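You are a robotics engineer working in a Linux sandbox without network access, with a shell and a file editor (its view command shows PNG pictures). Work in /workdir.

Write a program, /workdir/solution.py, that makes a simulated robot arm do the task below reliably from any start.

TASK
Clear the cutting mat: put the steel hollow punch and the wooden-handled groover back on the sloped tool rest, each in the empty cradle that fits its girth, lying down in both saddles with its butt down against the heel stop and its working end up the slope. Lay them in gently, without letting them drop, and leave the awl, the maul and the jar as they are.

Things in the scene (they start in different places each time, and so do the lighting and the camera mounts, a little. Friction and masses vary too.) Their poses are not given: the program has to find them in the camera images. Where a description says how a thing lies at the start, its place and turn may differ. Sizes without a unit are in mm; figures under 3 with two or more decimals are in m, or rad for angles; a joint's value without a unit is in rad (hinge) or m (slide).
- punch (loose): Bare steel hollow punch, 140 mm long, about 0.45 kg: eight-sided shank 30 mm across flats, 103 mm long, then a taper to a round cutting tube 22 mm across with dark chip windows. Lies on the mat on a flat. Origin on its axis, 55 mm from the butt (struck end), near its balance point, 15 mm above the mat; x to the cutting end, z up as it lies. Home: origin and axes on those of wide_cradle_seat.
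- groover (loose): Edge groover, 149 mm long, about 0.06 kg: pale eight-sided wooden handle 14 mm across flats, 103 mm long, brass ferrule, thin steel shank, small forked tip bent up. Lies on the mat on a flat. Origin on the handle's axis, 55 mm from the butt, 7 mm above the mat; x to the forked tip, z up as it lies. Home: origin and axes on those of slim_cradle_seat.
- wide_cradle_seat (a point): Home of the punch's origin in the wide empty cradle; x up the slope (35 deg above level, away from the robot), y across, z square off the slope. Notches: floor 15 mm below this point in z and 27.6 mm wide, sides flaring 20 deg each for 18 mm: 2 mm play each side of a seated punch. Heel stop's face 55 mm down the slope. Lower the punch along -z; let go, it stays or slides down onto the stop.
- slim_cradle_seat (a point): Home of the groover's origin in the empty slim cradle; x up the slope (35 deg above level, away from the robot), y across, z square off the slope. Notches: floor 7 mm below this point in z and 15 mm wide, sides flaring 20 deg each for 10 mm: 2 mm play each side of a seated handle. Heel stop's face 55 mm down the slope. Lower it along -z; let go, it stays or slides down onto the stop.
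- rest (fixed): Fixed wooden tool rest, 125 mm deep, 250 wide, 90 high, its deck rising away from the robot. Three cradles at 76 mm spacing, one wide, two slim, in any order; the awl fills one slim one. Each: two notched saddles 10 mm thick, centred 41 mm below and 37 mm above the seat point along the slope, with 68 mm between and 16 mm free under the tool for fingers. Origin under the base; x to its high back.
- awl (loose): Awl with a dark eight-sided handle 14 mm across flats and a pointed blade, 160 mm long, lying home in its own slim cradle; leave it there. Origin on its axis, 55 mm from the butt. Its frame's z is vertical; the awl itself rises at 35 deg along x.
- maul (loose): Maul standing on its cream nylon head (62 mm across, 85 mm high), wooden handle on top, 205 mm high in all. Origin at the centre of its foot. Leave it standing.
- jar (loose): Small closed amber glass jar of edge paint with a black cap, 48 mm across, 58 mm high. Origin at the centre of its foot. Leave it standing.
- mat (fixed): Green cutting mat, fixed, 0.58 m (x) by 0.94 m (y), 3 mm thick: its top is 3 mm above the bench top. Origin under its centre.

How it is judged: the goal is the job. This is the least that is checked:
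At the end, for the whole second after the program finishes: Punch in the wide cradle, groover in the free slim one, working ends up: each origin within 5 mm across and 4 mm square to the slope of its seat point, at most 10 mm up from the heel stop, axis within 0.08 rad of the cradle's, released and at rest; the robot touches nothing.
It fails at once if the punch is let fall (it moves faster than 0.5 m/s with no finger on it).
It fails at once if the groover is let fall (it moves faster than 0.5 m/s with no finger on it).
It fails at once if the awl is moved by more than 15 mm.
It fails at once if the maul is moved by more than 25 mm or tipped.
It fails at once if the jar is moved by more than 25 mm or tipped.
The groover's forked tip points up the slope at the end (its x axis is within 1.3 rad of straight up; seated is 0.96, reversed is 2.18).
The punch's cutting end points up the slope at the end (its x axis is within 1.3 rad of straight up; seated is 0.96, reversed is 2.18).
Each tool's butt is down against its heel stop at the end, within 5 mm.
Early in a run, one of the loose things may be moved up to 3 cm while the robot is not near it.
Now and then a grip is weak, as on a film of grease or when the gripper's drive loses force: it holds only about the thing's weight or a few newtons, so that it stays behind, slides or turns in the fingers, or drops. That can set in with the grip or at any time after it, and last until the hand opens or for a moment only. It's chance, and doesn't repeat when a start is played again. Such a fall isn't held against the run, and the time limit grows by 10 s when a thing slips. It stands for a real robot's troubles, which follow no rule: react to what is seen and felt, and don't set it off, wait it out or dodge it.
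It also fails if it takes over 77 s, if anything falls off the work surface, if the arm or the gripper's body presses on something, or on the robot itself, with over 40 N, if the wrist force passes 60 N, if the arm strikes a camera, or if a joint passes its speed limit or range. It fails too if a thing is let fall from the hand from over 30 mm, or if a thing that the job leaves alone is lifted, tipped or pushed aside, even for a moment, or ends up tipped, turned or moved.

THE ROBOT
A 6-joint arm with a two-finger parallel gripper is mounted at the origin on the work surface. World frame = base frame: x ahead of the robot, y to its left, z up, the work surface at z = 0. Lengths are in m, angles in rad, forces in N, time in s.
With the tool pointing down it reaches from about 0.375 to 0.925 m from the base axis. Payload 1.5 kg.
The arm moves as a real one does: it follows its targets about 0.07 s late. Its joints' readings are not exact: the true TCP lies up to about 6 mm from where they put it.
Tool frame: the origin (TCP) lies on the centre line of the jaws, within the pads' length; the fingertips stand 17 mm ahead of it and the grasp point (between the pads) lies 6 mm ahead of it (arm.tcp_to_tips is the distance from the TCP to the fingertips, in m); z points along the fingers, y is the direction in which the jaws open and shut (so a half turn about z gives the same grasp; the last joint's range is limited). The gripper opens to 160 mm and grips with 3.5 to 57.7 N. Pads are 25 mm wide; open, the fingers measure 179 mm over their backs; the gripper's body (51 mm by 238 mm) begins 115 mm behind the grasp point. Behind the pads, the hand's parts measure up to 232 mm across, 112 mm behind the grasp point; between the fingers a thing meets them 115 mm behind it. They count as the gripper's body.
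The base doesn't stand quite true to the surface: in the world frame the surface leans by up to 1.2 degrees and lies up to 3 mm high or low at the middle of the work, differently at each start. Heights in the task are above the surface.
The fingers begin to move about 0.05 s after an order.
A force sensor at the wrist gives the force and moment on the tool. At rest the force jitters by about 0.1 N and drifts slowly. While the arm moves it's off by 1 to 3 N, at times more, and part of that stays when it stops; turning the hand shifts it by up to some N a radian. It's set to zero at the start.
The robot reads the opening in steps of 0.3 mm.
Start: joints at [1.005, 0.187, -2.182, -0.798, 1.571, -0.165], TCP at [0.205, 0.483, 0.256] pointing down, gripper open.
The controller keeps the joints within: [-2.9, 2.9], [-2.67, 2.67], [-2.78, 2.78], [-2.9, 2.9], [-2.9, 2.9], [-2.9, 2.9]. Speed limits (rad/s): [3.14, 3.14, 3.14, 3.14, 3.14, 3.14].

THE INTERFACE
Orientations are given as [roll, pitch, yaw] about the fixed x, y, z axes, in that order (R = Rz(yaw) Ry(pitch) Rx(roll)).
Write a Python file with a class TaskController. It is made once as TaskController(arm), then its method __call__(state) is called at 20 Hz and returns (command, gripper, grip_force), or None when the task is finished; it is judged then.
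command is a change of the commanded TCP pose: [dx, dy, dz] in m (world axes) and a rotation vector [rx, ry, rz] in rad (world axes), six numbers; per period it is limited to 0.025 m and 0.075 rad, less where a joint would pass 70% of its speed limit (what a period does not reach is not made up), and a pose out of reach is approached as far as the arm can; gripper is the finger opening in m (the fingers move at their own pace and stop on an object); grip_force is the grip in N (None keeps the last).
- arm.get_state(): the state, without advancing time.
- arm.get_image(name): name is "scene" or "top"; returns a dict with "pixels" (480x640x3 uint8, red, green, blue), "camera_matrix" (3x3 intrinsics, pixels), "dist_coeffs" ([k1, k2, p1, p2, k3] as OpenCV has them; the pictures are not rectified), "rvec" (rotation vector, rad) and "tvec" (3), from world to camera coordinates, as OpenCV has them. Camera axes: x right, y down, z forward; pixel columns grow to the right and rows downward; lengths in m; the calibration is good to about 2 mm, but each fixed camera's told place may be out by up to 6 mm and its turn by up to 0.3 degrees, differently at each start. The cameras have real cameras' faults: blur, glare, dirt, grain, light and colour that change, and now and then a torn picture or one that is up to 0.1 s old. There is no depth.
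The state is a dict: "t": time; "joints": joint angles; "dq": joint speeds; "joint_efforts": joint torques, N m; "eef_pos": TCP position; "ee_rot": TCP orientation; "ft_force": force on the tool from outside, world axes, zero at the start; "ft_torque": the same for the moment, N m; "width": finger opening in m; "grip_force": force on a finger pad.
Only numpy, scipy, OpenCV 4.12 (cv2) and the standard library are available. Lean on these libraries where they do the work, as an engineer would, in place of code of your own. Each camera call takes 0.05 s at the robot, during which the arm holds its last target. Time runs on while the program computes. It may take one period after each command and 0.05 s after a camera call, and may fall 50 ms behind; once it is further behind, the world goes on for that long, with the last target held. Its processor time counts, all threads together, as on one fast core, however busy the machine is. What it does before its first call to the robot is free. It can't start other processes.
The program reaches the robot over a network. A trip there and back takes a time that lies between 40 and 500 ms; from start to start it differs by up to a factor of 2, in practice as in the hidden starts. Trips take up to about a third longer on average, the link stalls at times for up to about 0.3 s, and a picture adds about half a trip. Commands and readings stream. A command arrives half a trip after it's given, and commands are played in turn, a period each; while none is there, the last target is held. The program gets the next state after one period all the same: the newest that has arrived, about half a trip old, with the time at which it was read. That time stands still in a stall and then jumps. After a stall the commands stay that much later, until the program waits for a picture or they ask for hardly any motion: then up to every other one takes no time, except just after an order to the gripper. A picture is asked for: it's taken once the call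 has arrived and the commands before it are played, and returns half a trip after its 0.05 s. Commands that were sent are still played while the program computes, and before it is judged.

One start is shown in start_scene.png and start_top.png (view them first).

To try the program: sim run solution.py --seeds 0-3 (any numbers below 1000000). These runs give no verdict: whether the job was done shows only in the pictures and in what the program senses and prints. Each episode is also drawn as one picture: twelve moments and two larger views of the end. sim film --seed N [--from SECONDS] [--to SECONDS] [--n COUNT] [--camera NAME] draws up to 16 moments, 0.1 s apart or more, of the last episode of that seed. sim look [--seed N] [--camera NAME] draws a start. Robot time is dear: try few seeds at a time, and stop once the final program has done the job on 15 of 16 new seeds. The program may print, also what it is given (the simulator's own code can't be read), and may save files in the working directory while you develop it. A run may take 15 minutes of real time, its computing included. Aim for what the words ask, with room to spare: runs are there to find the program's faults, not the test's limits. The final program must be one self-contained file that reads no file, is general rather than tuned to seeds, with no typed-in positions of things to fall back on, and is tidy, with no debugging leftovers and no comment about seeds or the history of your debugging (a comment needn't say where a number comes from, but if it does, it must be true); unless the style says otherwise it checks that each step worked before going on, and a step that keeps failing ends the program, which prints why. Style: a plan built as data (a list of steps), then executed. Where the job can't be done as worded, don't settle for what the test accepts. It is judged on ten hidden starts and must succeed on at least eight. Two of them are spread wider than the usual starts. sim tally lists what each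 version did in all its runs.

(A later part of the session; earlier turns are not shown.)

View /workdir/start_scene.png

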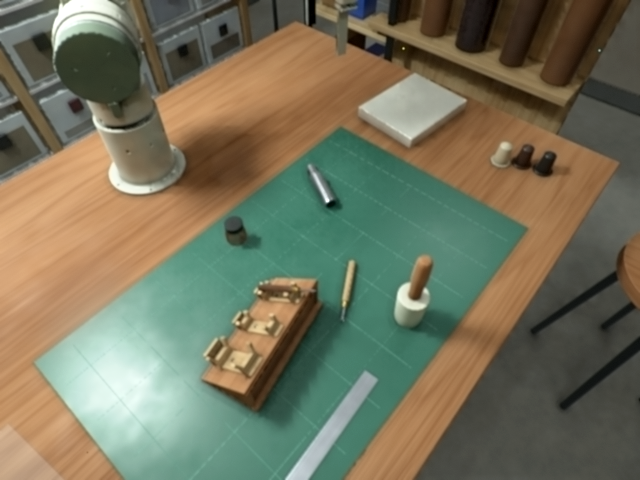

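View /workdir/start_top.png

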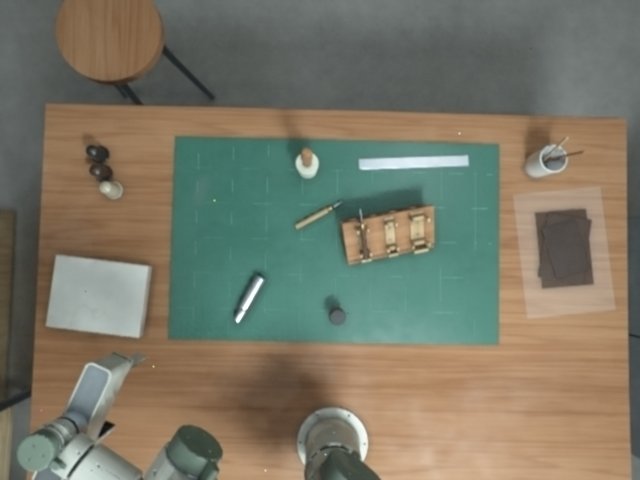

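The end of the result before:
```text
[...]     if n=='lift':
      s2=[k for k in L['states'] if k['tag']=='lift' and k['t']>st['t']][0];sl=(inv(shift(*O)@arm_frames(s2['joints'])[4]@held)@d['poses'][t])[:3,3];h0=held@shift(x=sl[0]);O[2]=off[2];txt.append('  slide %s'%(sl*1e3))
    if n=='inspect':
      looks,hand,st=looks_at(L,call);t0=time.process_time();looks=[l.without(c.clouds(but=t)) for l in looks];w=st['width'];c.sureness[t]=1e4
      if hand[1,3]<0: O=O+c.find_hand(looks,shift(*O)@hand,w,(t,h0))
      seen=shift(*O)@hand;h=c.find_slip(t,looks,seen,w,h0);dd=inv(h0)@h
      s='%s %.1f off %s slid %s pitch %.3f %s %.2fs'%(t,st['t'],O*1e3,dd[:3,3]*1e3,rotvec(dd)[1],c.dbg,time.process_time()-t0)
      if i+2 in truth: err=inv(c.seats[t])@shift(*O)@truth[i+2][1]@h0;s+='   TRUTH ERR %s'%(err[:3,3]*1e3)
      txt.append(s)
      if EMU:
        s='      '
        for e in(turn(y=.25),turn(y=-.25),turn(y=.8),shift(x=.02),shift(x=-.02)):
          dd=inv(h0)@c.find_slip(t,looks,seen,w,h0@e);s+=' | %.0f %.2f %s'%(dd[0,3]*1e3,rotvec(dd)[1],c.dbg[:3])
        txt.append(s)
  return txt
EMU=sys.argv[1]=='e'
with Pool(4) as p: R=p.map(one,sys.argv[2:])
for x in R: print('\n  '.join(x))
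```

```bash
cd /workdir && export OPENBLAS_NUM_THREADS=1; ls data; nproc; python dev/inhand.py n data/r3.pkl data/r4.pkl data/r6.pkl data/r20.pkl; sim tally
```

View /workdir/start_scene.png

```bash
cd /workdir && export OPENBLAS_NUM_THREADS=1; cat dev/dirs.py dev/plantest.py; time python dev/dirs.py | tail -30
```

```text
cap_20052265223.pkl
cap_20557751052.pkl
cells.pkl
explore.pkl
groover.png
look
looks.png
m0_scene.png
m0_top.png
m1_scene.png
m1_top.png
punch.png
r20.pkl
r3.pkl
r4.pkl
r6.pkl
set.pkl
z.png
z0.png
z1.png
4
data/r3.pkl
  confirm [-0.01  2.66  2.39] 0.41s
    slide [-2.44  1.43  2.05]
  punch 13.3 off [-0.01  2.66  4.55] slid [0. 0. 0.] pitch 0.000 [918, 0.0] 0.41s
  punch 17.8 off [ 1.32 -2.23  5.58] slid [0. 0. 0.] pitch 0.000 [102, -0.0] 1.20s   TRUTH ERR [-4.69 -1.18  3.25]
  confirm [ 2.87 -0.82  6.65] 0.24s
    slide [ 3.1  -1.86 -3.83]
  groover 40.0 off [ 2.87 -0.82  3.17] slid [0. 0. 0.] pitch 0.000 [111, -0.0] 0.20s
  groover 45.1 off [ 0.82 -1.89  5.76] slid [0. 0. 0.] pitch 0.000 [686, 0.02] 1.26s   TRUTH ERR [-1.15  0.24  4.59]
data/r4.pkl
  confirm [0.64 1.18 1.32] 0.14s
    slide [ 1.63 -0.18 -0.55]
  punch 15.0 off [0.64 1.18 1.06] slid [0. 0. 0.] pitch 0.000 [43, 0.02] 0.33s
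  punch 19.2 off [-1.42  0.03 -0.26] slid [0. 0. 0.] pitch 0.000 [-18, -0.0] 1.19s   TRUTH ERR [-3.18  0.01  1.41]
  confirm [2.11 2.58 2.53] 0.22s
    slide [-0.15  4.07 -1.4 ]
  groover 43.3 off [2.11 2.58 1.44] slid [0. 0. 0.] pitch 0.000 [56, 0.05] 0.21s
  groover 48.8 off [-0.47  0.4   0.5 ] slid [0. 0. 0.] pitch 0.000 [116, -0.02] 0.94s   TRUTH ERR [-1.24 -0.61  1.41]
data/r6.pkl
  confirm [0.43 1.26 0.47] 0.23s
    slide [-0.01  1.59 -0.18]
  punch 12.8 off [0.43 1.26 0.53] slid [0. 0. 0.] pitch 0.000 [791, 0.03] 0.50s
  punch 17.4 off [ 1.36 -1.22  0.82] slid [0. 0. 0.] pitch 0.000 [124, -0.0] 2.03s
  punch 22.8 off [ 1.6  -1.37  1.31] slid [0. 0. 0.] pitch 0.000 [571, 0.0] 1.59s
  punch 28.8 off [ 1.6  -1.37  1.31] slid [0. 0. 0.] pitch 0.000 [465, 0.0] 0.78s
  punch 34.6 off [ 1.6  -1.38  1.31] slid [0. 0. 0.] pitch 0.000 [376, -0.02] 0.87s
data/r20.pkl
  confirm [ 2.47 -0.46  2.06] 0.19s
    slide [-2.83 -0.83  1.15]
  punch 13.2 off [ 2.47 -0.46  3.5 ] slid [0. 0. 0.] pitch 0.000 [815, -0.01] 0.42s
  punch 17.4 off [ 0.62 -4.02  2.14] slid [0. 0. 0.] pitch 0.000 [562, -0.0] 1.87s
  punch 21.9 off [ 0.14 -4.    1.56] slid [0. 0. 0.] pitch 0.000 [314, -0.01] 1.36s
  confirm [-1.95 -5.7   3.23] 0.42s
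    slide [6.48 0.69 4.53]
  punch 44.7 off [-2.22 -6.04  6.3 ] slid [0. 0. 0.] pitch 0.000 [171, -0.0] 1.32s
  punch 47.9 off [ 0.71 -4.55  2.82] slid [0. 0. 0.] pitch 0.000 [979, 0.05] 1.45s   TRUTH ERR [2.16 0.96 3.66]
  confirm [ 1.98 -1.54  5.48] 0.13s
    slide [ 2.44 -4.19 -1.01]
version 1, dev/cap.py: 2 runs, on seeds 0-1; peak wrist force 0 N, highest fall 0 mm, largest shift of a thing to be left alone 0 mm
version 2, dev/explore.py: 1 runs, on seeds 1; peak wrist force 32 N, highest fall 0 mm, largest shift of a thing to be left alone 0 mm
version 3, dev/traced.py: 2 runs, on seeds 1-2; peak wrist force 23 N, highest fall 0 mm, largest shift of a thing to be left alone 0 mm
version 4, dev/traced.py: 3 runs, on seeds 1,3,20; peak wrist force 35 N, highest fall 6 mm, largest shift of a thing to be left alone 0 mm
version 5, dev/collect.py: 4 runs, on seeds 3-4,6,20; peak wrist force 27 N, highest fall 2 mm, largest shift of a thing to be left alone 0 mm
The program as it stands hasn't run.
```

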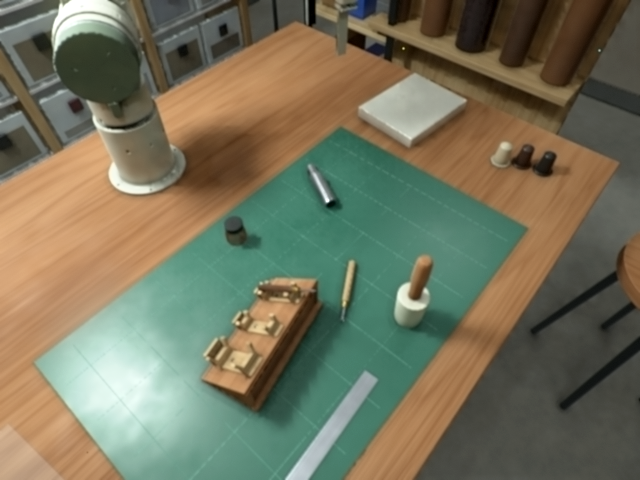

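```text
exec(open('/workdir/dev/lib.py').read())
from multiprocessing import Pool
D=pickle.load(open('data/set.pkl','rb'));f0=fit;r0=Workcell.refine;cs=[];keep={}
def fit(*a,**k):
    r=f0(*a,**k);cs.append(r[1]);return r
def refine(self,n,looks,*a,**k):
    r0(self,n,looks,*a,**k);keep[n]=self.sureness[n]
Workcell.refine=refine
def one(s):
    vs=[View(x) for x in D[s]];t=time.process_time()
    try: c=Workcell(vs)
    except StepFailed as e: print(s,e);return None
    t=time.process_time()-t;ims={}
    for n in TOOLS:
        im=np.vstack([v.plan_view(v.pixels,c.poses[n]@shift(-.075,-.028),.001,(56,190)) for v in vs]);im=np.uint8(np.clip(im*(110/np.median(im)),0,255))[...,::-1].copy()
        cv2.putText(im,'%d %d'%(s,keep[n]),(2,10),0,.4,(255,255,0));im[50:62,[20,75+int(THINGS[n].tip*1e3)]]=(0,0,255);ims[n]=cv2.copyMakeBorder(im,0,3,0,3,0)
    return s,{k:getattr(c,k) for k in('mat','rest','order','seats','poses','cameras')},ims,t,dict(keep)
with Pool(4) as p: R=[r for r in p.map(one,list(D)) if r]
pickle.dump({r[0]:r[1] for r in R},open('data/cells.pkl','wb'));print(len(R),np.mean([r[3] for r in R]))
for n in TOOLS:
    print(n,sorted((int(r[4][n]),r[0]) for r in R)[:15])
    ims=[r[2][n] for r in R]
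    while len(ims)%10: ims.append(ims[0]*0)
    cv2.imwrite(f'data/{n}.png',np.vstack([np.hstack(ims[i:i+10]) for i in range(0,len(ims),10)]))
z=[(r[1]['rest'][2,3]-r[1]['mat'][2,3])*1e3 for r in R];print('rest z',np.mean(z),np.std(z))
exec(open('/workdir/dev/lib.py').read())
C=pickle.load(open('data/cells.pkl','rb'));from collections import Counter
cnt=Counter();T=[];tc=[]
for s,d in C.items():
    c=Workcell.__new__(Workcell);c.__dict__.update(d)
    for n in TOOLS:
        t=time.process_time();P=Planner(c,n);r=THINGS[n].radius;st=arm_frames(START_JOINTS)[4]
        try:
            h=P.best_grasp(c.poses[n])
            if h is None: print(s,n,'no grasp');continue
            lean=round(float(np.arctan2(-h[2,0],-h[2,2])),2);way=P.way_in(c.poses[n],h)
            a=P.route(st,way[0],2*r+JAW_PLAY);rel=P.room_to_seat(h)<0
            cnt[lean,bool(h[0,0]<0),bool(rel)]+=1
            rm=P.room(way,2*r+JAW_PLAY)
            if rm<.012 or rel or lean: print(s,n,'lean',lean,'room %.3f seat %.3f'%(rm,P.room_to_seat(h)))
            if rel:
                p,hh=P.resting_place(way[0],h);P.route(way[0],shift(z=.07)@hh,2*r,h);print('  relay',(p-c.poses[n])[:2,3],wrap(heading(p)-heading(c.poses[n])));h=P.best_grasp(p);way=P.way_in(p,h);assert P.room_to_seat(h)>=0
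            o=c.seats[n]@OVER_SEAT@inv(h);b=P.route(way[0],o,2*r,h);c.poses[n]=c.seats[n]
            e=P.route(c.seats[n]@shift(z=.045)@inv(h),st,2*r+.018);T.append([len(a),len(b),len(e),max(arm_frames(q)[4][2,3] for q in b)*2000])
        except StepFailed as e: print(s,n,e)
        tc.append(time.process_time()-t)
print(cnt,np.mean(T,0)/20,np.max(T,0)/20,np.mean(tc),np.max(tc))
120 1.944029738875
punch [(747, 25), (778, 99), (877, 6), (992, 1), (1009, 71), (1026, 81), (1116, 75), (1152, 42), (1152, 56), (1154, 106), (1164, 77), (1182, 69), (1196, 118), (1214, 13), (1239, 35)]
groover [(6, 43), (167, 99), (179, 9), (248, 51), (268, 72), (360, 87), (365, 32), (383, 21), (424, 115), (462, 118), (466, 1), (485, 86), (490, 44), (536, 116), (537, 13)]
rest z -0.6798404994158275 0.6944338262476601

real	1m4.671s
user	3m53.208s
sys	0m3.639s
```

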